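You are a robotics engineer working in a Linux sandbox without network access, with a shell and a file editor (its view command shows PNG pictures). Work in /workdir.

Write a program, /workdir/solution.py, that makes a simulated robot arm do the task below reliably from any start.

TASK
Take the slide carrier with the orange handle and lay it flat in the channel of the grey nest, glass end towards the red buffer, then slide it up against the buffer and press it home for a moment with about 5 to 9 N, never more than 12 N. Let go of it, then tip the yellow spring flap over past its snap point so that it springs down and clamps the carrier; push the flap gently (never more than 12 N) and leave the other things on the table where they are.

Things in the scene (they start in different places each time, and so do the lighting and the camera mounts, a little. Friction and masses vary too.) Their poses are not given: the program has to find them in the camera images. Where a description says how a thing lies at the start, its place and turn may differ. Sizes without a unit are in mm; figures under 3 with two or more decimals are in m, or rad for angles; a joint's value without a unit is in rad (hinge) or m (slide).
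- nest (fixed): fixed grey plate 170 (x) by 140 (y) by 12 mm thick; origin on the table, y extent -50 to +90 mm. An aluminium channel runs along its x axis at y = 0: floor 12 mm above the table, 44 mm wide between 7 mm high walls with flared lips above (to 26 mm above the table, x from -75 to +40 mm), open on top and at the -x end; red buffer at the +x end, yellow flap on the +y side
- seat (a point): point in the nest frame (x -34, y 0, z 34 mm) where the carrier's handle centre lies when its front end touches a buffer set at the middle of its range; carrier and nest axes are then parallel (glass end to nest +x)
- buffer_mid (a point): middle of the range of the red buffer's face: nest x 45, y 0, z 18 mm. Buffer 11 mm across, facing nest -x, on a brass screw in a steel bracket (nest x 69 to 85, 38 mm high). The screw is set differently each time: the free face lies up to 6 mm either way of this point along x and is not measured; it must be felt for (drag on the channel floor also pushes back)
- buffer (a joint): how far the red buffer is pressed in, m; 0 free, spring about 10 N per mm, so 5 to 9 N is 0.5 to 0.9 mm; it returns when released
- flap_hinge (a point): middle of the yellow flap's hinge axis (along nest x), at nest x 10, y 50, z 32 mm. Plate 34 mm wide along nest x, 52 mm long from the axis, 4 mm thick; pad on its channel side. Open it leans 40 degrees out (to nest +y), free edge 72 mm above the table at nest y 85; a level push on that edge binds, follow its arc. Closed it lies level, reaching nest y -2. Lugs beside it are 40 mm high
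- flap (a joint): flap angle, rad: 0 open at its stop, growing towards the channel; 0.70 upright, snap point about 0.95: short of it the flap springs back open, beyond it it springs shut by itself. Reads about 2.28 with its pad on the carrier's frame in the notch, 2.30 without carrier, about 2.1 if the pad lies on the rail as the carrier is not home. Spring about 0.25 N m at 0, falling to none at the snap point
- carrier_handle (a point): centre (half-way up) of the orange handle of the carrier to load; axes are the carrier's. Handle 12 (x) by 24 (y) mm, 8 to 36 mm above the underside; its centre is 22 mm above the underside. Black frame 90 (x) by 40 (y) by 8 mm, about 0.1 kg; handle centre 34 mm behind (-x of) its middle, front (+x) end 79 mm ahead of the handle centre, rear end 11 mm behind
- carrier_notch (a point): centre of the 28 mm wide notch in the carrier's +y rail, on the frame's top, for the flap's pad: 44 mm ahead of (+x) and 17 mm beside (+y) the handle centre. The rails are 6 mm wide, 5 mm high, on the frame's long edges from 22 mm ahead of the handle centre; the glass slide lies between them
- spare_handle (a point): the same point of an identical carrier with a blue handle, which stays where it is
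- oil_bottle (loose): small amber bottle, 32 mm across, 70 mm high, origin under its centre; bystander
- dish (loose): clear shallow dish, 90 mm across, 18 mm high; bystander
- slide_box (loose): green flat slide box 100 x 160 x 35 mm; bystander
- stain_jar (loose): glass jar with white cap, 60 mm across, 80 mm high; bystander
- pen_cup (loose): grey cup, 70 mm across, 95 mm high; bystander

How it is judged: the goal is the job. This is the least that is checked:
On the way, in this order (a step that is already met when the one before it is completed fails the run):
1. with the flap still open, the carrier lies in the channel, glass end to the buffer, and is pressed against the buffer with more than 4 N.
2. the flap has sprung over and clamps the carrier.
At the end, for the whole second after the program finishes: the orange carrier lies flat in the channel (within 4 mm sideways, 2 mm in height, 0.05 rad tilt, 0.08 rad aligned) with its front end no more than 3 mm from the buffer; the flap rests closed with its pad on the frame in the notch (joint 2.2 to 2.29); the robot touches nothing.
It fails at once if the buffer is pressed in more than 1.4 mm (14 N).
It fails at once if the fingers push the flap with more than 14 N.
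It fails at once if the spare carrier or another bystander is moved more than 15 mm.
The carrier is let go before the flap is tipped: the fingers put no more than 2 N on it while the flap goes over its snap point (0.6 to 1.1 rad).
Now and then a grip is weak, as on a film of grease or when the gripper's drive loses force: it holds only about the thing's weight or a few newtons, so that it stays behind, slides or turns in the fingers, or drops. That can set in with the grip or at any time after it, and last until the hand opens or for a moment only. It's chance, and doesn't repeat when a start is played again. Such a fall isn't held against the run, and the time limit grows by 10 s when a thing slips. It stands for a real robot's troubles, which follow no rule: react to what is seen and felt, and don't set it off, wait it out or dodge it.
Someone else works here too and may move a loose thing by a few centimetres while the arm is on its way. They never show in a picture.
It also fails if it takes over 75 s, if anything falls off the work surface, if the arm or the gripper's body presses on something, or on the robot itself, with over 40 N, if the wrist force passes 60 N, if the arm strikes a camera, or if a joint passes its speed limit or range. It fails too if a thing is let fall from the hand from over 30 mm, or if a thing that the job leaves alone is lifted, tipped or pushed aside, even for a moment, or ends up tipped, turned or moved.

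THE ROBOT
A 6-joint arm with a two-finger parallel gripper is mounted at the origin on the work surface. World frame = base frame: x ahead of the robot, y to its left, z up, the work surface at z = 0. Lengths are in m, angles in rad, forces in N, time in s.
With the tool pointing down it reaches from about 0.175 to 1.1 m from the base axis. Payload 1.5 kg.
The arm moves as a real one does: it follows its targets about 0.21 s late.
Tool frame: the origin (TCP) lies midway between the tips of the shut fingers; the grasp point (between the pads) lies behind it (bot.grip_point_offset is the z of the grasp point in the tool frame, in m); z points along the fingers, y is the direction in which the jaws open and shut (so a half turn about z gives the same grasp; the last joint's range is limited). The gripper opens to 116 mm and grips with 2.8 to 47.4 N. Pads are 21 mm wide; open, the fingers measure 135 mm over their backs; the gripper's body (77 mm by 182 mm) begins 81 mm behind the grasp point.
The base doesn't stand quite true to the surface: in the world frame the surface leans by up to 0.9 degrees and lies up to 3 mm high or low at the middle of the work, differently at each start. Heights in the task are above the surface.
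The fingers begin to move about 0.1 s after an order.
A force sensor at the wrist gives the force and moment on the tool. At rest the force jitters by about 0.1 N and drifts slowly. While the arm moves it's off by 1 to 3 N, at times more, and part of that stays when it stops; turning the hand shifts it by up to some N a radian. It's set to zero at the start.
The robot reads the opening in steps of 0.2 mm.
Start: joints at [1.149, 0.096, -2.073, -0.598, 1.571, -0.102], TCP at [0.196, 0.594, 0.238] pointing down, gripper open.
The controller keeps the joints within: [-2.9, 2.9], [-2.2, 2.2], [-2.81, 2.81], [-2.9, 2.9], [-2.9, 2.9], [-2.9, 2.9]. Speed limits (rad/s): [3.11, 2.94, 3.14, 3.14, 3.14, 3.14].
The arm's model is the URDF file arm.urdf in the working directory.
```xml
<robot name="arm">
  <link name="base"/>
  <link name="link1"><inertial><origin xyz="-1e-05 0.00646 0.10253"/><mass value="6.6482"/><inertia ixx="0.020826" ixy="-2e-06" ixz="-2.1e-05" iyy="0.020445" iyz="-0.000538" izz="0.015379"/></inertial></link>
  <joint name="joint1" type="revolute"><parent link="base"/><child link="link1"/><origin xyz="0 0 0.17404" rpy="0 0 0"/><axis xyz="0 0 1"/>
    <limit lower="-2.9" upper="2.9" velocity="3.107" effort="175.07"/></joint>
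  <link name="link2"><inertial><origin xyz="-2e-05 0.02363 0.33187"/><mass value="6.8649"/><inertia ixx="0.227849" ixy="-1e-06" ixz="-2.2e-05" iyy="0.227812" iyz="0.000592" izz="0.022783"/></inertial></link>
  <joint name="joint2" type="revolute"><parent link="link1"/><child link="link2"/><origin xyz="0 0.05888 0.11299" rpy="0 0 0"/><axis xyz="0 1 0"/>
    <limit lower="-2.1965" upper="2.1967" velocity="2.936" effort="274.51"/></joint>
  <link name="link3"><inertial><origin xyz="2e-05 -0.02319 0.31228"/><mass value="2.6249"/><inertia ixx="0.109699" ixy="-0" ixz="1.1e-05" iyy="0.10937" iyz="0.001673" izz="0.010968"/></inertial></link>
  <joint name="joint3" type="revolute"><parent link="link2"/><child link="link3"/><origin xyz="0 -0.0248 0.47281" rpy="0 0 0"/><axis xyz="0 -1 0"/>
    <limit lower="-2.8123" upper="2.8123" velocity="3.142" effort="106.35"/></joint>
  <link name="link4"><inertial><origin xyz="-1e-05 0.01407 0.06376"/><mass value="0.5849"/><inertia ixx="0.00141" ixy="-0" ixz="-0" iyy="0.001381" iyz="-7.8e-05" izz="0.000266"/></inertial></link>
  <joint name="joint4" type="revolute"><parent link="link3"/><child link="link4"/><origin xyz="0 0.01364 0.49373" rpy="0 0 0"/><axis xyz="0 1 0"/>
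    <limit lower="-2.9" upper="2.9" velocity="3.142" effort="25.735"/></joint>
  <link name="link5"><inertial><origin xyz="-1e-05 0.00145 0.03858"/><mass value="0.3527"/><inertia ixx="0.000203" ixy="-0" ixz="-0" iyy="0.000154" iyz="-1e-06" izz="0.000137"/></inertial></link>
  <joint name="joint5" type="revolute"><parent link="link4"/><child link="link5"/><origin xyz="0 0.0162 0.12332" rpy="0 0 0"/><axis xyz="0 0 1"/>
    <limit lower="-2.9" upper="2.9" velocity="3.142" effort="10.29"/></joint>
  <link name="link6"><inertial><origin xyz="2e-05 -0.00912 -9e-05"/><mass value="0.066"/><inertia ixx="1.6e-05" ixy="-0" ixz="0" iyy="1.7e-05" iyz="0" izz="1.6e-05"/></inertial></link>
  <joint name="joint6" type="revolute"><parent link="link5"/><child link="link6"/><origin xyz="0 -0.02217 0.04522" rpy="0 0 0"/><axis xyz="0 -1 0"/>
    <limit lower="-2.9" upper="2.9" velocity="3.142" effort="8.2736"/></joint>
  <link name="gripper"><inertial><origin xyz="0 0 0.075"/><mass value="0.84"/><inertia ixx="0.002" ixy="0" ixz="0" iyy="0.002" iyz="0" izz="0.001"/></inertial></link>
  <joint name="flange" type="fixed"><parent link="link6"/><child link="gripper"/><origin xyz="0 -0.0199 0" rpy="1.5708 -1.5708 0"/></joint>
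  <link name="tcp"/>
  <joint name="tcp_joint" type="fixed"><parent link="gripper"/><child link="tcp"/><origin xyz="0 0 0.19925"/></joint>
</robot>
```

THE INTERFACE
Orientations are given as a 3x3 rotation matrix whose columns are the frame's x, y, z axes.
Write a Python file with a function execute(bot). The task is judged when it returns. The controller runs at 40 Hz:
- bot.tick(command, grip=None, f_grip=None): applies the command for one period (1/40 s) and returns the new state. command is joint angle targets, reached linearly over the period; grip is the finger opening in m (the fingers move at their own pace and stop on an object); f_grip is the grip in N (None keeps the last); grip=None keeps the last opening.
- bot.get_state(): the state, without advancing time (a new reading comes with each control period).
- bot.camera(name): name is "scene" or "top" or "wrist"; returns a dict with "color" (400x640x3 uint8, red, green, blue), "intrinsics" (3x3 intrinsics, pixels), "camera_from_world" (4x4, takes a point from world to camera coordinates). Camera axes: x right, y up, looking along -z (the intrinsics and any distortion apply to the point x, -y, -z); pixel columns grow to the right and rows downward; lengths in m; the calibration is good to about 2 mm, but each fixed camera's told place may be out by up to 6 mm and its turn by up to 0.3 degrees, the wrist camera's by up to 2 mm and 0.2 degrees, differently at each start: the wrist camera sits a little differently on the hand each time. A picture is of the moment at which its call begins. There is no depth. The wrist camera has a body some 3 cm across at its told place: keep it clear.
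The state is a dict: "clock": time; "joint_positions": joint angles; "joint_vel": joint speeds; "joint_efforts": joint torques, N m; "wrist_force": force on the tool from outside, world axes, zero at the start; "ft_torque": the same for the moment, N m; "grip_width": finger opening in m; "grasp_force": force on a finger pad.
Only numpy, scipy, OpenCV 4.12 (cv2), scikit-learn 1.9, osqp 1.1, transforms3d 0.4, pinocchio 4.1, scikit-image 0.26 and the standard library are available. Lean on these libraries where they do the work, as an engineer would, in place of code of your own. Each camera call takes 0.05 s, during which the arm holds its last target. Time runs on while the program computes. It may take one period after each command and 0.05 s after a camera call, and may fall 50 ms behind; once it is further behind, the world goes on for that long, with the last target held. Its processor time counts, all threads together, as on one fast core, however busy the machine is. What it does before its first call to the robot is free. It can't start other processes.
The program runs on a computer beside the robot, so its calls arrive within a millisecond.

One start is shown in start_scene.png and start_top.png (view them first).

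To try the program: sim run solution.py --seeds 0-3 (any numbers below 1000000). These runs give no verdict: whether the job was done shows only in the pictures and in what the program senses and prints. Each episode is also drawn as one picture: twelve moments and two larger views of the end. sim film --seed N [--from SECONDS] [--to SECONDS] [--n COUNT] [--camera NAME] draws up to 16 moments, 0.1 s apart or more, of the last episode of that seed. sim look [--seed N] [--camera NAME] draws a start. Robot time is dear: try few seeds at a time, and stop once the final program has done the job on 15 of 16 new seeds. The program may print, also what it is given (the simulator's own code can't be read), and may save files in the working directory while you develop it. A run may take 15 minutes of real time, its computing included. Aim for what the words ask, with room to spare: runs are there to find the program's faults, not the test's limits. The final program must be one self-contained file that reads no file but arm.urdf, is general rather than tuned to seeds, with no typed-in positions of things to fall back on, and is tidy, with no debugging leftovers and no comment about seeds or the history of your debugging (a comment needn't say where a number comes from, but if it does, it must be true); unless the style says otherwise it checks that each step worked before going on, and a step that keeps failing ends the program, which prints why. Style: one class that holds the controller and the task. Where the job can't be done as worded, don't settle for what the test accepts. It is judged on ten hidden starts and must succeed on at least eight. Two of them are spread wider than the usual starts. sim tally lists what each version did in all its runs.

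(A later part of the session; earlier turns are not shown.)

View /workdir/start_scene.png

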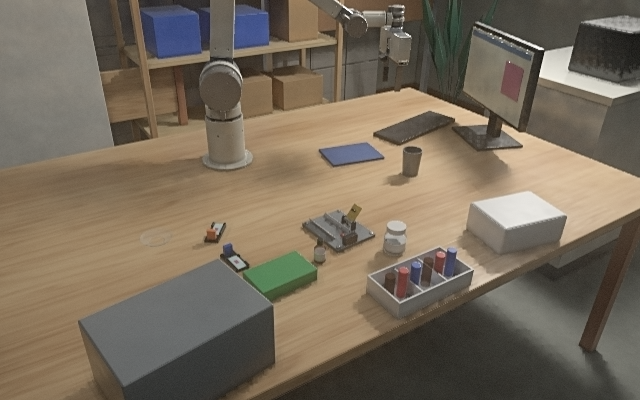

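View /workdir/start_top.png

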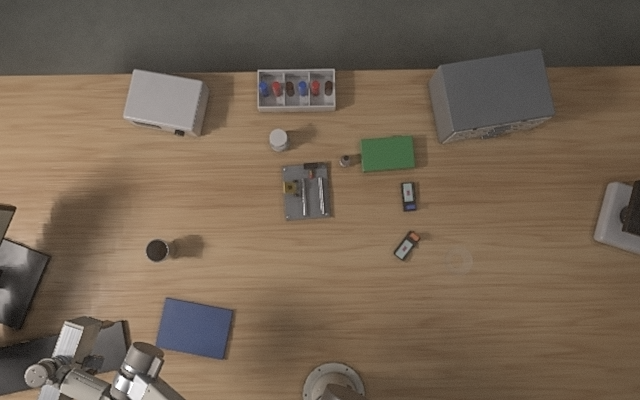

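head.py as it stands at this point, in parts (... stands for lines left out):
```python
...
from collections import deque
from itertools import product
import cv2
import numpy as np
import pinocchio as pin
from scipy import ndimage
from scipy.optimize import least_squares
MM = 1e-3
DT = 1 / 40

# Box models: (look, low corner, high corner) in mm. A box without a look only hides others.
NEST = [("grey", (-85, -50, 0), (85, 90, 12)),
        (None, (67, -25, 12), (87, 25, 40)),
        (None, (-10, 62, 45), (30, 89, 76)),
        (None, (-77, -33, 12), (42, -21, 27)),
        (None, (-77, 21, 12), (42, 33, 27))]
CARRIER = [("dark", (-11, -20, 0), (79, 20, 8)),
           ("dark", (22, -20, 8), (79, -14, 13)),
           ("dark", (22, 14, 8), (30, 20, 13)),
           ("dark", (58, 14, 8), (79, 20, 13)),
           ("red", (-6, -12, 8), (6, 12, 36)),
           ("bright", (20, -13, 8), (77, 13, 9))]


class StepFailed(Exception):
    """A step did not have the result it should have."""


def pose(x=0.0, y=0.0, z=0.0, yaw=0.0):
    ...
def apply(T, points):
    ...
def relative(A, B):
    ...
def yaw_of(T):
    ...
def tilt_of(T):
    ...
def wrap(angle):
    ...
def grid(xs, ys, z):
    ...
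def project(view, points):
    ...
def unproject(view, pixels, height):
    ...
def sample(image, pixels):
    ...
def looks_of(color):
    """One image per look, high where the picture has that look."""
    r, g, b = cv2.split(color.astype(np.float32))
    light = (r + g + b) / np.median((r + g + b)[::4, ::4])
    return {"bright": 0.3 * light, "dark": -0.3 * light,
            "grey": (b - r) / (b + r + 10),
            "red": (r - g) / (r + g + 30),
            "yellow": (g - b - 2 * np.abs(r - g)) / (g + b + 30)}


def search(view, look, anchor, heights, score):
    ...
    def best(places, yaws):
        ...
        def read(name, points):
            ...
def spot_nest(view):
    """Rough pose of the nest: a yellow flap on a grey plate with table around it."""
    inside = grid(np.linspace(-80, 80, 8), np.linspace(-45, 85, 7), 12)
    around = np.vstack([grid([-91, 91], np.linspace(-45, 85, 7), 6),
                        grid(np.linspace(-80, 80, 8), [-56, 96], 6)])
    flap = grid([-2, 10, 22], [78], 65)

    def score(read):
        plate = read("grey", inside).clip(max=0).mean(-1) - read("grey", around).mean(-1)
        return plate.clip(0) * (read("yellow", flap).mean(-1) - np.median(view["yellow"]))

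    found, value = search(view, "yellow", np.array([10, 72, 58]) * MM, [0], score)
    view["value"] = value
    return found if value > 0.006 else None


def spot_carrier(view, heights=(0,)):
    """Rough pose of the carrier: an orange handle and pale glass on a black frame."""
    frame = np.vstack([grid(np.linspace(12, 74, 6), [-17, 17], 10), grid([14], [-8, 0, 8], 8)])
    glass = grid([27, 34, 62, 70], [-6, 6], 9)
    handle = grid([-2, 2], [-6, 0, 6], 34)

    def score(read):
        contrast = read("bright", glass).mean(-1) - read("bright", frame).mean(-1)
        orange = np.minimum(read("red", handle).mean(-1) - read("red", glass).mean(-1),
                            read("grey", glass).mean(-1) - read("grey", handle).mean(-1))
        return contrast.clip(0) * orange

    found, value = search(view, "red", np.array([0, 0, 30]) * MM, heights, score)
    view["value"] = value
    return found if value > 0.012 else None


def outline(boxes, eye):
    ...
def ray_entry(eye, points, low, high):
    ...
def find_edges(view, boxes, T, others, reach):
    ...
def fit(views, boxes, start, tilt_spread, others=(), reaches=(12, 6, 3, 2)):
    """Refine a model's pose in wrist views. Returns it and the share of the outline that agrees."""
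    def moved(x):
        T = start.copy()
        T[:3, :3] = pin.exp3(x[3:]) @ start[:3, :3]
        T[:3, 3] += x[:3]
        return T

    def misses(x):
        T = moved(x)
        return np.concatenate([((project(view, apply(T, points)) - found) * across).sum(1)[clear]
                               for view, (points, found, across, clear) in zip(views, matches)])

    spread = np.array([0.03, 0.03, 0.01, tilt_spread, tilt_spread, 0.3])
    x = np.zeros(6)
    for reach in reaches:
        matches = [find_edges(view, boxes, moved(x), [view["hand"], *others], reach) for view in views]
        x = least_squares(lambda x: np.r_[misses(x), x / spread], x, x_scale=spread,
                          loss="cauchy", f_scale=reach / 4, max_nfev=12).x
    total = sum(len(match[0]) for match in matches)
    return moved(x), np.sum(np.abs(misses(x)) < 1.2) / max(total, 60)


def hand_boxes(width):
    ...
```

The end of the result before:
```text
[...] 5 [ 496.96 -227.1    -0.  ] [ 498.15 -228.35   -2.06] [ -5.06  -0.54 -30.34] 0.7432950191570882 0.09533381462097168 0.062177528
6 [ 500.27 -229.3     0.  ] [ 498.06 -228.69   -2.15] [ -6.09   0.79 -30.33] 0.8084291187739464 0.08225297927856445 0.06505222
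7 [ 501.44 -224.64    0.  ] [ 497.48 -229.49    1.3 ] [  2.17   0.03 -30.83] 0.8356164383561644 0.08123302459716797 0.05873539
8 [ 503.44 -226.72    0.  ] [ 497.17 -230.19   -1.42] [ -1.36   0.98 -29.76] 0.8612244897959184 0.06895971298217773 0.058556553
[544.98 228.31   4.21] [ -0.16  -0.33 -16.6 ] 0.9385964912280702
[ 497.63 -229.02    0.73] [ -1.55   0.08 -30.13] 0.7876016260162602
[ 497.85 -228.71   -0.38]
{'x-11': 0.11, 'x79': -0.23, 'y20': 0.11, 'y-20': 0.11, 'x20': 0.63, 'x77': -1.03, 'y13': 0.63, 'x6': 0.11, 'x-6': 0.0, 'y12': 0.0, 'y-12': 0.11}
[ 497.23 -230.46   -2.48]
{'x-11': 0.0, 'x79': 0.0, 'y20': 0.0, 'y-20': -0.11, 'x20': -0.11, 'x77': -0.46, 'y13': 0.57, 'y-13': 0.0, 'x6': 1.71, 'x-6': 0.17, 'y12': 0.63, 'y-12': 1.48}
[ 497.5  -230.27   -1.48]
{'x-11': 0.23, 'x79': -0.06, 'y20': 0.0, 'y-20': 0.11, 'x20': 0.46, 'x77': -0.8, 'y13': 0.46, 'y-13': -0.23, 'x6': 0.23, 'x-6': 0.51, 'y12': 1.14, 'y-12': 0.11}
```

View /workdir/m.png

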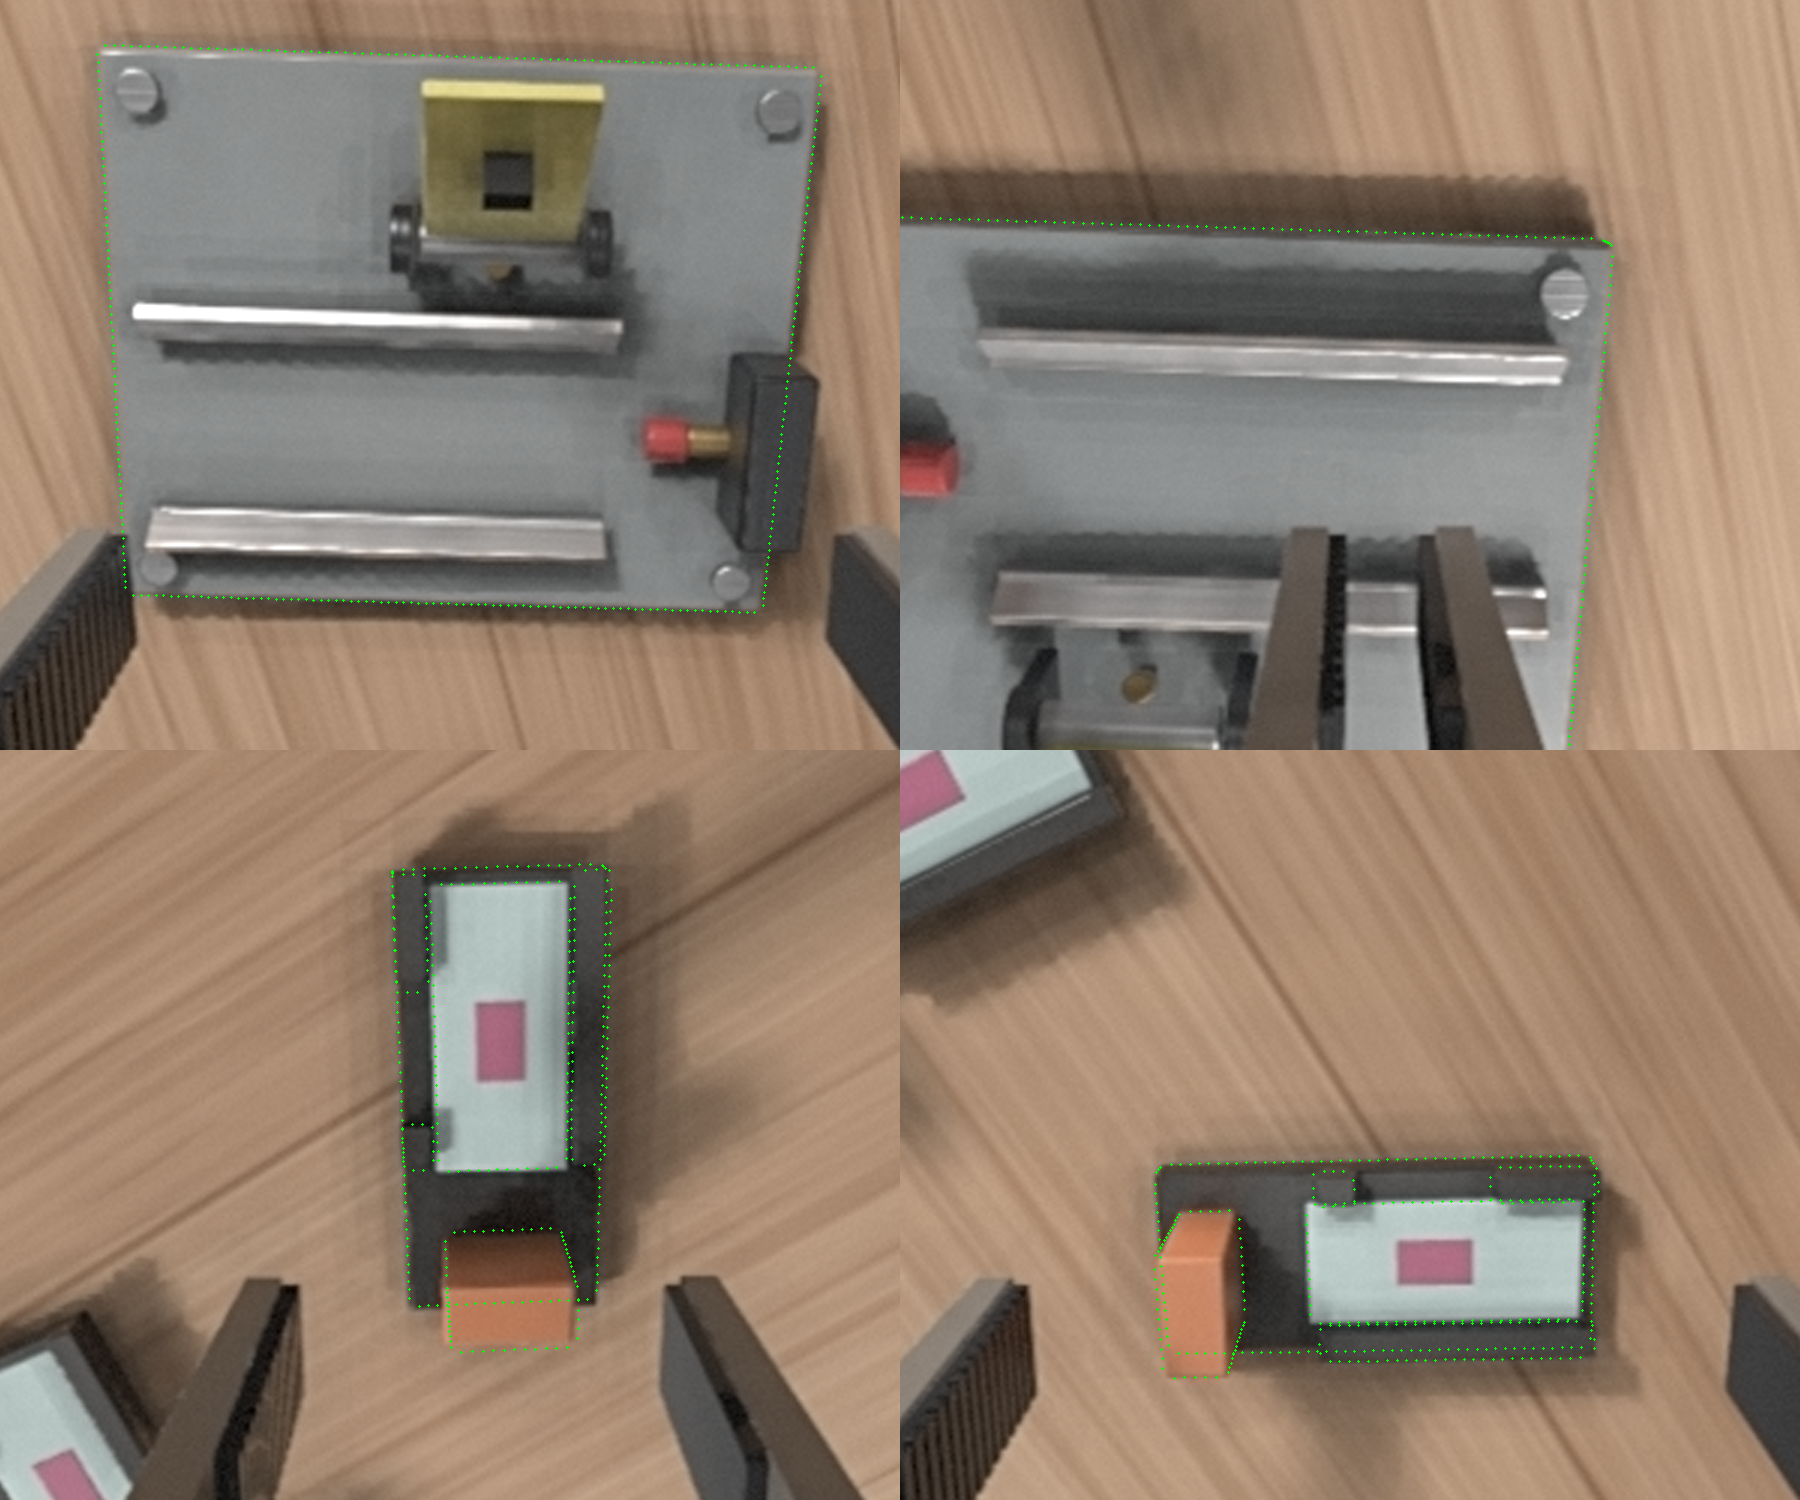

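```bash
cd /workdir; python - <<'E'
s=open('head.py').read()
s=s.replace('("red", (-6, -12, 8)','("orange", (-6, -12, 8)').replace('(20, -13, 8), (77, 13, 9)','(19.7, -13.2, 8), (76.3, 13.2, 9)')
s=s.replace('''"yellow": (g - b - 2 * np.abs(r - g)) / (g + b + 30)}''','''"orange": (r - g) / level,
            "yellow": (np.minimum(r, g) - b - 2 * np.abs(r - 1.05 * g)) / (g + b + 30)}''')
s=s.replace('''    light = (r + g + b) / np.median((r + g + b)[::4, ::4])
    return {"bright": 0.3 * light, "dark": -0.3 * light,''','''    level = np.median((r + g + b)[::4, ::4])
    bright = 0.3 * (r + g + b) / level
    return {"bright": bright, "dark": -bright,''')
s=s.replace('''        x = least_squares(lambda x: np.r_[misses(x), x / spread], x, x_scale=spread,
                          loss="cauchy", f_scale=reach / 4, max_nfev=12).x''','''        x = least_squares(residuals, x, x_scale=spread, args=(reach / 4,), max_nfev=12).x''')
s=s.replace('''    spread = np.array([0.03''','''    def residuals(x, scale):
        miss = misses(x) / scale
        return np.r_[scale * np.sign(miss) * np.sqrt(np.log1p(miss ** 2)), x / spread]

    spread = np.array([0.03''')
open('head.py','w').write(s)
E
python t1.py
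cat > body.py <<'E'


class CarrierLoader:
    """The arm's controller and the steps of the task."""

    TIP_HEIGHT = 16 * MM        # fingertips above the carrier's underside, clear of its rails
    OPENING = 34 * MM
    GRIP_FORCE = 35.0
    SAFE_HEIGHT = 115 * MM      # clears every bystander
    LOW_HEIGHT = 52 * MM        # clears the spare carrier and the nest, all but its flap
    FLOOR = 12 * MM
    SEAT_X = -34 * MM
    LAY_X = -45 * MM            # short of the buffer at any setting
    PRESS_FORCE = 7.0
    FLOOR_FORCE = 1.3           # a little over the carrier's weight
    WRIST_RANGE = 2.75

    def __init__(self, bot):
        self.model = pin.buildModelFromUrdf("arm.urdf")
        self.data = self.model.createData()
        self.tcp_frame = self.model.getFrameId("tcp")
        self.bot = bot
        self.state = bot.get_state()
        self.joints = np.array(self.state["joint_positions"])
        self.home = self.target = self.tcp()
        self.opening = self.OPENING
        self.forces = deque([self.state["wrist_force"]], maxlen=8)
        self.force_zero = np.zeros(3)
        self.top = self.nest = self.nest_view = self.carrier = self.in_hand = None
        self.side = 1           # the side of the carrier, +y or -y, that the wrist camera is on
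        self.airborne = False

    # Arm and senses

    def forward(self, joints):
        pin.framesForwardKinematics(self.model, self.data, joints)
        return self.data.oMf[self.tcp_frame].homogeneous

    def tcp(self):
        return self.forward(np.array(self.state["joint_positions"]))

    def solve(self, goal):
        joints = self.joints
        for _ in range(20):
            error = pin.log6(relative(self.forward(joints), goal)).vector
            if np.linalg.norm(error) < 1e-6:
                if np.all(np.abs(joints) < self.model.upperPositionLimit - 0.02):
                    return joints
                break
            jacobian = pin.computeFrameJacobian(self.model, self.data, joints, self.tcp_frame)
            joints = joints + np.linalg.lstsq(jacobian, error, rcond=1e-3)[0]
        raise StepFailed("a pose is out of the arm's reach")

    def step(self, goal):
        self.joints, self.target = self.solve(goal), goal
        self.state = self.bot.tick(self.joints, grip=self.opening, f_grip=self.GRIP_FORCE)
        self.forces.append(self.state["wrist_force"])

    def nudge(self, velocity):
        """Move for one period at a velocity given in mm/s along the nest's axes."""
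        self.step(pose(*self.nest[:3, :3] @ velocity * MM * DT) @ self.target)

    def wait(self, seconds, guard=None):
        for _ in range(round(seconds / DT)):
            self.step(self.target)
            if guard:
                guard()

    def tare(self):
        self.force_zero = np.mean(self.forces, axis=0)

    def force(self):
        """Force on the tool since the last tare, along the nest's axes."""
        return (np.mean(list(self.forces)[-2:], axis=0) - self.force_zero) @ self.nest[:3, :3]

    def expect_free(self):
        if np.linalg.norm(self.force()) > 8:
            raise StepFailed("the hand met something on its way")

    def holding(self):
        return 6 * MM < self.state["grip_width"] < self.OPENING - 4 * MM

    def expect_holding(self):
        if not self.holding():
            raise StepFailed("the carrier is not in the fingers")

    @staticmethod
    def wrist_angle(T):
        """The last joint's angle, near enough, for a tool that points down."""
        return wrap(np.arctan2(T[1, 3], T[0, 3]) - 0.042 / np.hypot(*T[:2, 3]) - yaw_of(T))

    def path(self, start, goal):
        """A straight path, turning the way the last joint can: (pose at share u, angle turned)."""
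        turn = wrap(yaw_of(goal) - yaw_of(start))
        swing = wrap(np.arctan2(goal[1, 3], goal[0, 3]) - np.arctan2(start[1, 3], start[0, 3]))
        allowed = swing - self.wrist_angle(goal) + self.wrist_angle(start)
        turn += 2 * np.pi * round((allowed - turn) / (2 * np.pi))
        lean = pin.log3((pose(yaw=-turn) @ goal)[:3, :3] @ start[:3, :3].T)

        def at(u):
            T = pose(*(start + u * (goal - start))[:3, 3], yaw=u * turn)
            T[:3, :3] = T[:3, :3] @ pin.exp3(u * lean) @ start[:3, :3]
            return T

        return at, abs(turn) + np.linalg.norm(lean)

    def move(self, goal, speed=0.3, settle=0.4, guard=None):
        at, angle = self.path(self.target, goal)
        distance = np.linalg.norm((goal - self.target)[:3, 3])
        seconds = 0.35 + max(distance / speed, angle / 1.2)
        for u in np.linspace(0, 1, int(seconds / DT) + 1)[1:]:
            self.step(at(u ** 3 * (10 - 15 * u + 6 * u * u)))
            if guard:
                guard()
        self.wait(settle, guard)

    def rise_to(self, height, **how):
        self.move(pose(z=max(height - self.target[2, 3], 0)) @ self.target, **how)

    def look(self, camera="wrist"):
        view = dict(self.bot.camera(camera))
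        view.update(looks_of(view["color"]), hand=(self.tcp(), hand_boxes(self.state["grip_width"])))
        return view

    def grasp(self, side=None):
        """The tool in the carrier's frame. The jaws take the handle's broad faces, so that they
        square the carrier up and push it home without relying on friction."""
        s = side or self.side
        return np.array([[0, s, 0, 0], [s, 0, 0, 0], [0, 0, -1, self.TIP_HEIGHT], [0, 0, 0, 1]], float)

    # Finding things

    def survey(self):
        self.top = self.look("top")
        self.carrier = spot_carrier(self.top, (0, self.FLOOR))
        if self.nest is None:
            self.nest = spot_nest(self.top)
        if self.nest is None or self.carrier is None:
            raise StepFailed("the top camera does not show the nest and an upright orange carrier")

    def choose_side(self):
        def turning(side):
            pick, place = (self.wrist_angle(T @ self.grasp(side)) for T in (self.carrier, self.nest))
            return abs(pick - place) + 100 * max(max(abs(pick), abs(place)) - 2.4, 0)

        self.side = min((self.side, -self.side), key=lambda side: turning(side) + (side != self.side))

    def measure_nest(self):
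        self.choose_side()
        self.move(self.nest @ pose(y=(20 - 20 * self.side) * MM, z=self.SAFE_HEIGHT) @ self.grasp())
        view = self.look()
        rough = spot_nest(view)
        if rough is None:
            raise StepFailed("the wrist camera does not show the nest")
        nest, agreement = fit([view], NEST, rough, 0.01)
        if agreement < 0.6:
            raise StepFailed("the nest's outline does not fit the picture")
        self.nest = nest

    def measure_carrier(self):
        """The pose of the carrier from a new wrist picture."""
        view = self.look()
        best, best_agreement = None, 0.5
        for height in (0, self.FLOOR, 2 * self.FLOOR):
            rough = spot_carrier(view, [height])
            if rough is None:
                continue
            for tilt_spread, handicap in ((0.005, 0), (0.3, 0.1)):
                found, agreement = fit([view], CARRIER, rough, tilt_spread, [(self.nest, NEST_PARTS)])
                if agreement - handicap > best_agreement:
                    best, best_agreement = found, agreement - handicap
                if best_agreement > 0.85:
                    return best
        if best is None:
            raise StepFailed("the wrist camera does not show the carrier")
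        return best

    def measure_in_hand(self, view):
        """Update the carrier's pose in the tool frame; says whether it still sits firmly there."""
        tcp = view["hand"][0]
        found, agreement = fit([view], CARRIER, tcp @ self.in_hand, 0.005, reaches=(6, 3, 2))
        if agreement < 0.85:
            turned, turned_agreement = fit([view], CARRIER, tcp @ self.in_hand, 0.3)
            if turned_agreement > agreement + 0.1:
                found, agreement = turned, turned_agreement
        if agreement < 0.5:
            return False
        self.in_hand = relative(tcp, found)
        slip = self.grasp() @ self.in_hand
        return tilt_of(slip) < 0.08 and np.linalg.norm(slip[:3, 3]) < 8 * MM

    def carry_height(self, start, goal):
        """Carry low, so that a slip does little harm, unless something tall may be on the way."""
        grey = cv2.blur(self.top["grey"], (3, 3))
        rows, cols = np.nonzero(np.abs(grey - np.median(grey)) > 0.11)
        things = unproject(self.top, np.c_[cols, rows], 30 * MM)
        near = np.linalg.norm(things - (start + goal)[:3, 3] / 2, axis=1)
        things = things[near < np.linalg.norm((goal - start)[:3, 3]) / 2 + 0.15]

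        def within(T, points, low, high):
            local = apply(np.linalg.inv(T), points)[:, :2] / MM
            return np.all((local > low) & (local < high), axis=1)

        things = things[~within(self.nest, things, (-100, -65), (100, 105))]
        for carrier in (spot_carrier(self.top), spot_spare(self.top)):
            if carrier is not None:
                things = things[~within(carrier, things, (-28, -37), (96, 37))]
        things = np.vstack([things, apply(self.nest, grid([-7, 27], [65, 85], 60))])
        at, _ = self.path(start, goal)
        blocked = any(within(at(u) @ self.in_hand, things, (-50, -60), (120, 60)).any()
                      for u in np.linspace(0, 1, 25))
        return self.SAFE_HEIGHT if blocked else self.LOW_HEIGHT

    # Loading the carrier

    def reach_handle(self):
        """Come down around the handle, looking again at each stage in case it has been moved."""
        if self.carrier is None:
            self.rise_to(self.home[2, 3], settle=0)
            self.move(self.home)
            self.survey()
        self.choose_side()
        level = pose(*self.carrier[:2, 3], yaw=yaw_of(self.carrier))
        self.move(level @ pose(20 * MM, -self.side * 15 * MM, self.SAFE_HEIGHT - 0.01) @ self.grasp())
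        self.carrier = None
        self.carrier = self.measure_carrier()
        self.choose_side()
        for _ in range(4):
            self.tare()
            self.move(self.carrier @ pose(z=38 * MM) @ self.grasp(), speed=0.15)
            if self.carrier_moved():
                continue
            self.tare()
            self.move(self.carrier @ self.grasp(), speed=0.05, settle=0.3, guard=self.expect_free)
            if not self.carrier_moved():
                return
            self.move(pose(z=38 * MM) @ self.target, speed=0.15, settle=0.1)
        raise StepFailed("the carrier does not stay in one place")

    def carrier_moved(self):
        before, self.carrier = self.carrier, self.measure_carrier()
        change = relative(before, self.carrier)
        return np.linalg.norm(change[:2, 3]) > 4 * MM or abs(yaw_of(change)) > 0.1

    def pick(self):
        self.opening = 0.0
        for _ in range(20):
            width = self.state["grip_width"]
            self.wait(0.1)
            if self.state["grasp_force"] > 1 and abs(self.state["grip_width"] - width) < 0.3 * MM:
                break
        self.expect_holding()
        self.in_hand = np.linalg.inv(self.grasp())
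        self.airborne = True
        self.move(pose(z=18 * MM) @ self.target, speed=0.06, guard=self.expect_holding)
        if not self.measure_in_hand(self.look()):
            raise StepFailed("the carrier slipped as it was lifted")

    def over_channel(self, height):
        """The tool pose that holds the carrier in line with the channel, its underside at a height."""
        return self.nest @ pose(self.LAY_X, z=height) @ np.linalg.inv(self.in_hand)

    def carry(self):
        hover = self.over_channel(40 * MM)
        height = self.carry_height(self.target, hover)
        self.rise_to(height + self.TIP_HEIGHT, speed=0.15, settle=0, guard=self.expect_holding)
        self.move(self.over_channel(height), speed=0.25, settle=0.1, guard=self.expect_holding)
        self.move(hover, speed=0.15, guard=self.expect_holding)
        view = self.look()
        if not self.measure_in_hand(view):
            raise StepFailed("the carrier slipped on the way")
        held = (self.tcp() @ self.in_hand, CARRIER)
        nest, agreement = fit([view], NEST, self.nest, 0.002, [held], reaches=(8, 3, 2))
        if agreement < 0.6:
            raise StepFailed("the nest is not under the carrier")
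        self.nest = nest

    def held_place(self):
        """Where the held carrier is, in the nest's frame."""
        return relative(self.nest, self.tcp() @ self.in_hand)[:3, 3]

    def glide(self, speed):
        """One period along the channel at a speed in mm/s, yielding to its walls and floor."""
        _, sideways, up = self.force()
        self.nudge([speed, np.clip(0.5 * (sideways - np.clip(sideways, -1, 1)), -2, 2),
                    np.clip(0.3 * (up - self.FLOOR_FORCE), -2, 2)])
        self.expect_holding()

    def lay(self):
        self.tare()
        self.move(self.over_channel(self.FLOOR + 4 * MM), speed=0.03, settle=0.6, guard=self.expect_free)
        self.tare()
        while self.force()[2] < self.FLOOR_FORCE:
            self.nudge([0, 0, -2.5])
            self.expect_holding()
            if self.held_place()[2] < self.FLOOR - 6 * MM:
                raise StepFailed("the channel's floor was not felt")
        self.airborne = False
        for _ in range(20):
            self.glide(0)
        if self.held_place()[2] > self.FLOOR + 5 * MM:
            raise StepFailed("the carrier came to rest above the channel's floor")

    def press(self):
        """Slide up to the buffer and press. Returns the carrier's place along the nest when home."""
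        pushes = [0.0]
        drag = 0.0
        while pushes[-1] < drag + 2:
            self.glide(2.5)
            pushes.append(-self.force()[0])
            drag = np.clip(np.median(pushes[-50:]), 0, 2.5)
            if self.held_place()[0] > self.SEAT_X + 10 * MM:
                raise StepFailed("the buffer was not felt")
        held = 0
        for _ in range(round(6 / DT)):
            error = self.PRESS_FORCE + drag + self.force()[0]
            self.glide(np.clip(0.3 * error, -3, 1.5))
            held = held + DT if abs(error) < 1 else 0
            if held > 0.5:
                break
        else:
            raise StepFailed("the pressing force could not be held")
        home = self.held_place()[0]
        if abs(home - self.SEAT_X) > 10 * MM:
            raise StepFailed("the carrier stopped where the buffer cannot be")
        print(f"pressed home with {-self.force()[0] - drag:.1f} N over {drag:.1f} N of drag")
        for _ in range(round(2 / DT)):
            if -self.force()[0] < drag + 1.5:
                break
            self.glide(np.clip(0.3 * self.force()[0], -1.5, 0))
        return home

    def let_go(self):
        self.opening = self.OPENING
        self.airborne = False
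        self.wait(0.55)
        if self.state["grip_width"] < self.OPENING - 6 * MM:
            raise StepFailed("the fingers did not open")

    def recover(self):
        """Set down what is still held and draw back, ready to look for the carrier again."""
        if self.opening == 0:
            self.wait(0.4)
            self.carrier = self.tcp() @ np.linalg.inv(self.grasp())
            self.tare()
            while self.airborne and self.holding() and self.force()[2] < 3 and self.target[2, 3] > 0.012:
                self.nudge([0, 0, -12])
            self.let_go()
        self.rise_to(self.SAFE_HEIGHT, speed=0.15, settle=0)

    def load(self):
        self.reach_handle()
        self.pick()
        self.carry()
        self.lay()
        home = self.press()
        self.let_go()
        self.carrier = self.nest @ pose(home, z=self.FLOOR)
        self.move(pose(z=68 * MM) @ self.target, speed=0.12)
        self.carrier = self.measure_carrier()
        seated = relative(self.nest @ pose(home, z=self.FLOOR), self.carrier)
        if np.any(np.abs(seated[:3, 3]) > np.array([2.5, 3.5, 6]) * MM) or tilt_of(seated) > 0.08:
            raise StepFailed("the carrier did not stay at the buffer")

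    # Closing the flap

    def flap_pose(self, y, z):
        """The tool with the shut fingers' leading edge at nest y and their tips at nest z, in mm."""
        return self.nest @ pose(10 * MM, (y + 10.5) * MM, z * MM - self.TIP_HEIGHT) @ self.grasp()

    def flap_arc(self, angle):
        """The tool pose that holds the flap at an angle. The fingers rise a little faster than the
        free edge, so that friction lifts it; past upright their tips push on the plate's back."""
        lean = 0.70 - angle
        overlap = 7 + 9 * max(lean, 0)
        z = 32 + 52 * np.cos(lean) - 2 * np.sin(lean) - overlap
        y = 50 + 52 * np.sin(lean) + 2 * np.cos(lean) - overlap * np.tan(min(lean, 0))
        return self.flap_pose(y, z)

    def tip_flap(self):
        self.opening = 0.0
        self.move(self.flap_pose(95, 96), speed=0.2, settle=0.2)
        self.tare()
        self.move(self.flap_pose(93, 55), speed=0.07, guard=self.expect_free)
        self.tare()
        self.move(self.flap_arc(-0.08), speed=0.02, settle=0, guard=self.expect_free)
        angle = -0.08
        while angle < 1.25:
            angle += DT * np.interp(angle, [0.1, 0.4], [0.15, 0.45])
            self.step(self.flap_arc(angle))
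            if np.linalg.norm(self.force()) > 9.5:
                raise StepFailed("the flap binds")
        self.wait(0.3)
        self.move(self.flap_pose(25 - 25 * self.side, 115), speed=0.12)

    def leave_flap(self):
        self.move(pose(*self.nest[:3, :3] @ [0, 10 * MM, 10 * MM]) @ self.tcp(), settle=0)
        self.rise_to(self.SAFE_HEIGHT, speed=0.1, settle=0)

    def retry(self, step, tries, recover=None):
        for left in reversed(range(tries)):
            try:
                return step()
            except StepFailed as failure:
                print(f"{step.__name__} at {self.state['clock']:.1f} s: {failure}")
                if recover:
                    recover()
                if not left:
                    raise

    def run(self):
        try:
            self.retry(self.survey, 3)
            self.retry(self.measure_nest, 3)
            self.retry(self.load, 4, self.recover)
            self.retry(self.tip_flap, 3, self.leave_flap)
            print("done: the carrier is home and clamped")
        except StepFailed as failure:
            print(f"giving up: {failure}")


def execute(bot):
    CarrierLoader(bot).run()
E
python - <<'E'
s=open('head.py').read()
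a=s.index('NEST = [');b=s.index('CARRIER = [')
s=s[:a]+'''NEST_PARTS = [(None, (67, -25, 12), (87, 25, 40)),
              (None, (-10, 62, 45), (30, 89, 76)),
              (None, (-77, -33, 12), (42, -22, 25)),
              (None, (-77, 22, 12), (42, 33, 25))]
NEST = [("grey", (-85, -50, 0), (85, 90, 12)), *NEST_PARTS]
'''+s[b:]
s=s.replace('''def spot_carrier(view, heights=(0,)):
    """Rough pose of the carrier: an orange handle''','''def spot_carrier(view, heights=(0,), color="red"):
    """Rough pose of a carrier: a reddish or blue handle''')
s=s.replace('''        orange = np.minimum(read("red", handle).mean(-1) - read("red", glass).mean(-1),
                            read("grey", glass).mean(-1) - read("grey", handle).mean(-1))
        return contrast.clip(0) * orange
''','''        return contrast.clip(0) * (read(color, handle).mean(-1) - read(color, glass).mean(-1))
''').replace('search(view, "red", np','search(view, color, np')
s=s.replace('''            "red": (r - g) / (r + g + 30),
''','''            "red": (r - np.maximum(g, b)) / (r + g + 30),
            "blue": (b - np.maximum(g, r)).clip(0) / (b + g + 30),
''')
open('head.py','w').write(s)
b=open('body.py').read().replace('spot_spare(self.top)','spot_carrier(self.top, color="blue")')
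open('solution.py','w').write(s.replace('    view["value"] = value\n','')+b)
E
python t1.py | head -9
cat > devtail.py <<'E'

import pickle,os
np.set_printoptions(precision=2,suppress=True,linewidth=170)
LOG=[];VIEWS=[];NOTES=[];MARK=[]
def ps(T): return f"{T[:3,3]*1e3} {np.degrees([*T[:2,2],yaw_of(T)])}"
_fit=fit
def fit(v,b,s,t,*a,**k):
    T,q=_fit(v,b,s,t,*a,**k);NOTES.append(f"  v{len(VIEWS)-1} fit {b[0][0]} {t} {ps(T)} q={q:.2f}");return T,q
_search=search
def search(*a):
    T,q=_search(*a);NOTES.append(f"  v{len(VIEWS)-1} search {a[1]} {ps(T)} {q:.3f}");return T,q
class Dev(CarrierLoader):
    def step(s,g):
        super().step(g);N=s.nest
        LOG.append(np.r_[s.state['clock'],relative(N,g)[:3,3]*1e3,relative(N,s.tcp())[:3,3]*1e3,s.force(),s.state['grip_width']*1e3,s.state['grasp_force'],s.state['ft_torque']@N[:3,:3]])
    def look(s,c='wrist'):
        v=super().look(c);VIEWS.append({k:v[k] for k in('color','intrinsics','camera_from_world','hand')});return v
def wrapm(n):
    def f(s,*a,**k):
        MARK.append((n,s.state['clock']));NOTES.append(f"{n} {s.state['clock']:.2f} side {s.side}");r=getattr(CarrierLoader,n)(s,*a,**k)
        if n=='measure_in_hand':NOTES.append('  inhand '+ps(s.grasp()@s.in_hand))
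        if n=='measure_carrier':NOTES.append('  in nest '+ps(relative(s.nest,r)))
        if n in('press','carry_height'):NOTES.append(f'  -> {r}')
        return r
    if hasattr(CarrierLoader,n):setattr(Dev,n,f)
for n in 'reach_handle pick carry carry_height lay press let_go recover tip_flap measure_in_hand measure_carrier check_clamped'.split():wrapm(n)
def execute(bot):
    d=Dev(bot)
    try:
        d.run();d.look()
    finally:
        tag=int(abs(VIEWS[0]['camera_from_world'][0,3])*1e7)%100000;print('tag',tag)
        pickle.dump((np.array(LOG),VIEWS,NOTES,MARK,d.nest,d.carrier),open(f'd/r{tag}.pkl','wb'))
E
cat > go.sh <<'E'
cat solution.py devtail.py $2 > dev.py; sim run dev.py --seeds $1 | tee out.txt | grep -v '^  printed' | sed 's/(forces smoothed.*limit)//'
awk '/^seed [0-9]+:/{s=$2+0} /tag /{system("mv d/r"$2".pkl d/seed"s".pkl")}' out.txt
E
cat > sh.py <<'E'
import pickle,sys,numpy as np,cv2
np.set_printoptions(precision=2,suppress=True,linewidth=170,threshold=100000)
L,V,N,M,*_=pickle.load(open(f'd/seed{sys.argv[1]}.pkl','rb'))
if len(sys.argv)>2:
    a,b,k=map(float,sys.argv[2:5])
    for r in L[(L[:,0]>=a)&(L[:,0]<=b)][::int(k)]: print(' '.join(f'{x:.2f}'+(' |' if i in(0,3,6,9,11) else '') for i,x in enumerate(r)))
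else:
    print('\n'.join(N));I=[v['color'][...,::-1] for v in V][-12:]
    while len(I)%3:I.append(I[0]*0)
    cv2.imwrite('m.png',np.vstack([np.hstack(I[i:i+3]) for i in range(0,len(I),3)]))
E
bash go.sh 0; python sh.py 0
```

View /workdir/m.png

```text
0.0313 0.0778 0.14371371269226074 [311.41 180.71] -0.2131853071795862 [360.2  219.02] 1.02
0.0203 0.0458 0.11358141899108887 [324.78 209.78] -0.11318530717958655 [465.46 228.31] 1.34
0.0128 0.0611 0.1105496883392334 [312.16 212.64] -0.13318530717958613 [394.48 209.21] -0.8531853071795867
0.0246 0.0662 0.11300373077392578 [314.29 205.37] -0.28318530717958645 [398.4  220.97] 0.17
0.0125 0.038 0.11306238174438477 [278.01 186.54] -0.0031853071795862283 [423.86 169.04] -2.9531853071795866
0.0228 0.0691 0.11586642265319824 [318.75 231.38] -0.28318530717958645 [393.98 225.38] 0.34
0.0337 0.0549 0.1139059066772461 [297.69 178.89] 0.38999999999999996 [394.51 181.26] -1.3531853071795859
0.0082 0.0442 0.11203551292419434 [315.34 192.06] -0.053185307179586055 [413.11 235.67] 2.47
0.0396 0.0566 0.11286687850952148 [257.46 207.31] -0.28318530717958645 [405.7  223.41] -0.5231853071795858
0 [551.59 229.2    0.  ] [544.77 227.8    3.89] [ -0.02  -0.26 -16.65] 1.0 0.026288509368896484 None
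1 [551.59 229.2    0.  ] [544.68 228.31   3.83] [ -0.17  -0.63 -16.66] 0.9839357429718876 0.023230552673339844 None
2 [551.59 229.2    0.  ] [545.32 228.49   3.54] [ -0.41  -0.53 -16.67] 0.9674418604651163 0.024138212203979492 None
3 [551.59 229.2    0.  ] [545.31 229.14   3.54] [ -0.55  -0.06 -16.66] 0.973404255319149 0.022990942001342773 None
4 [551.59 229.2    0.  ] [544.77 228.35   3.9 ] [ -0.28  -0.64 -16.7 ] 0.986784140969163 0.023494243621826172 None
5 [ 496.96 -227.1    -0.  ] [ 497.75 -228.41    0.37] [  0.08   0.21 -30.47] 0.8 0.09049534797668457 0.062177528
6 [ 500.27 -229.3     0.  ] [ 497.51 -228.59    0.73] [ -0.29   0.4  -30.63] 0.8957528957528957 0.07592058181762695 0.06505222
7 [ 501.44 -224.64    0.  ] [ 497.4  -230.05   -0.64] [ -0.01   0.78 -30.21] 0.9817351598173516 0.07260775566101074 0.05873539
8 [ 503.44 -226.72    0.  ] [ 497.35 -229.82   -0.28] [ -0.08   0.59 -30.28] 0.84251968503937 0.07279801368713379 0.058556553
[544.98 228.31   4.21] [ -0.16  -0.33 -16.6 ] 0.9385964912280702
[ 497.54 -228.94    2.09] [  0.98   0.72 -30.55] 0.8601609657947686
[ 497.45 -228.9     1.91]
{'x-11': -0.57, 'x79': -0.11, 'y20': 0.0, 'y-20': 0.11, 'x6': 0.0, 'x-6': -0.23, 'y12': 0.06, 'y-12': 0.0}
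[ 497.28 -229.99   -0.31]
{'x-11': 0.0, 'x79': 0.0, 'y20': 0.0, 'y-20': -0.34, 'x6': 0.0, 'x-6': 0.11, 'y12': 0.0, 'y-12': -0.11}
[ 497.34 -229.83    0.22]
{'x-11': -0.11, 'x79': 0.06, 'y20': 0.0, 'y-20': 0.0, 'x6': -0.91, 'x-6': -0.11, 'y12': -0.11, 'y-12': -0.8}
0.0313 0.0779 0.10615706443786621 [311.41 180.71] -0.2131853071795862 [360.2  219.02] 1.02
0.0203 0.0458 0.09711027145385742 [324.78 209.78] -0.11318530717958655 [465.46 228.31] 1.34
0.0128 0.0611 0.0963435173034668 [312.16 212.64] -0.13318530717958613 [394.48 209.21] -0.8531853071795867
0.0246 0.0662 0.09510231018066406 [314.29 205.37] -0.28318530717958645 [398.4  220.97] 0.17
0.0125 0.038 0.09716963768005371 [278.01 186.54] -0.0031853071795862283 [423.86 169.04] -2.9531853071795866
0.0228 0.0691 0.10599827766418457 [318.75 231.38] -0.28318530717958645 [393.98 225.38] 0.34
0.0337 0.0549 0.10030889511108398 [297.69 178.89] 0.38999999999999996 [394.51 181.26] -1.3531853071795859
0.0082 0.0442 0.10361528396606445 [315.34 192.06] -0.053185307179586055 [413.11 235.67] 2.47
0.0396 0.0566 0.10133886337280273 [257.46 207.31] -0.28318530717958645 [405.7  223.41] -0.5231853071795858
seed 0: ran (39.9 s, 0.25 s of it while the program computed)
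  peaks : {'wrist_N': 7.93, 'joint_speed': 0.28}
    pressed home with 6.4 N over 0.7 N of drag
    done: the carrier is home and clamped
    tag 32464
seed 0 drawn, picture: /workdir/pics/film_3_0.png
1 run
  v0 search red [ 498.07 -223.61   12.  ] [  0.     0.   -29.98] 0.057
  v0 search yellow [551.59 229.2    0.  ] [  0.     0.   -16.23] 0.040
  v1 search yellow [545.34 229.7   -0.  ] [  0.     0.   -16.23] 0.039
  v1 fit grey 0.01 [544.79 227.89   3.91] [ -0.13  -0.31 -16.66] q=1.00
reach_handle 2.63 side 1
measure_carrier 5.06 side 1
  v2 search red [ 496.4  -228.78   -0.  ] [  0.    0.  -31.7] 0.059
  v2 fit dark 0.005 [ 497.56 -229.49   -0.15] [ -0.03   0.12 -30.49] q=0.95
  in nest [  85.88 -451.74   -1.5 ] [ -0.02   0.44 -13.83]
measure_carrier 6.31 side 1
  v3 search red [ 498.25 -224.99    0.  ] [  0.     0.   -35.13] 0.060
  v3 fit dark 0.005 [ 497.5  -229.8    -0.39] [ -0.16   0.19 -30.28] q=1.00
  in nest [  85.92 -452.05   -1.74] [ -0.16   0.47 -13.62]
measure_carrier 7.76 side 1
  v4 search red [ 501.85 -225.97    0.  ] [  0.     0.   -32.84] 0.052
  v4 fit dark 0.005 [ 497.37 -230.17   -0.59] [ -0.19   0.25 -30.14] q=0.96
  in nest [  85.9  -452.44   -1.94] [ -0.21   0.52 -13.48]
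pick 7.76 side 1
measure_in_hand 9.36 side 1
  v5 fit dark 0.005 [ 498.59 -231.05   18.  ] [ -0.19   0.28 -29.99] q=0.96
  inhand [ 0.56 -0.88  0.14] [-0.    0.06  0.25]
carry 9.36 side 1
carry_height 9.36 side 1
  v5 search red [ 498.52 -225.73    0.  ] [  0.     0.   -29.98] 0.057
  v5 search blue [ 463.39 -114.27    0.  ] [ 0.    0.   -8.78] 0.046
  -> 0.052000000000000005
measure_in_hand 13.13 side 1
  v6 fit dark 0.005 [501.78 240.58  44.05] [ -0.11  -0.22 -16.76] q=0.94
  inhand [ 0.69 -0.84  0.12] [-0.02  0.14  0.16]
  v6 fit grey 0.002 [544.72 227.59   3.37] [ -0.12  -0.27 -16.69] q=0.97
lay 13.13 side 1
press 17.31 side 1
  -> -0.02884203873037098
let_go 27.83 side 1
measure_carrier 29.68 side 1
  v7 search red [514.38 234.11   0.  ] [  0.     0.   -17.94] 0.068
  v7 fit dark 0.005 [516.24 237.59  16.36] [ -0.1    0.09 -16.49] q=0.84
  v7 fit dark 0.3 [516.25 237.23  15.84] [ -0.12   0.75 -16.31] q=0.85
  v7 search red [515.2  239.23  12.  ] [  0.     0.   -20.24] 0.068
  v7 fit dark 0.005 [516.24 237.55  16.32] [ -0.1    0.09 -16.43] q=0.85
  in nest [-30.13   1.43  12.97] [-0.08  0.34  0.26]
tip_flap 29.68 side 1
```

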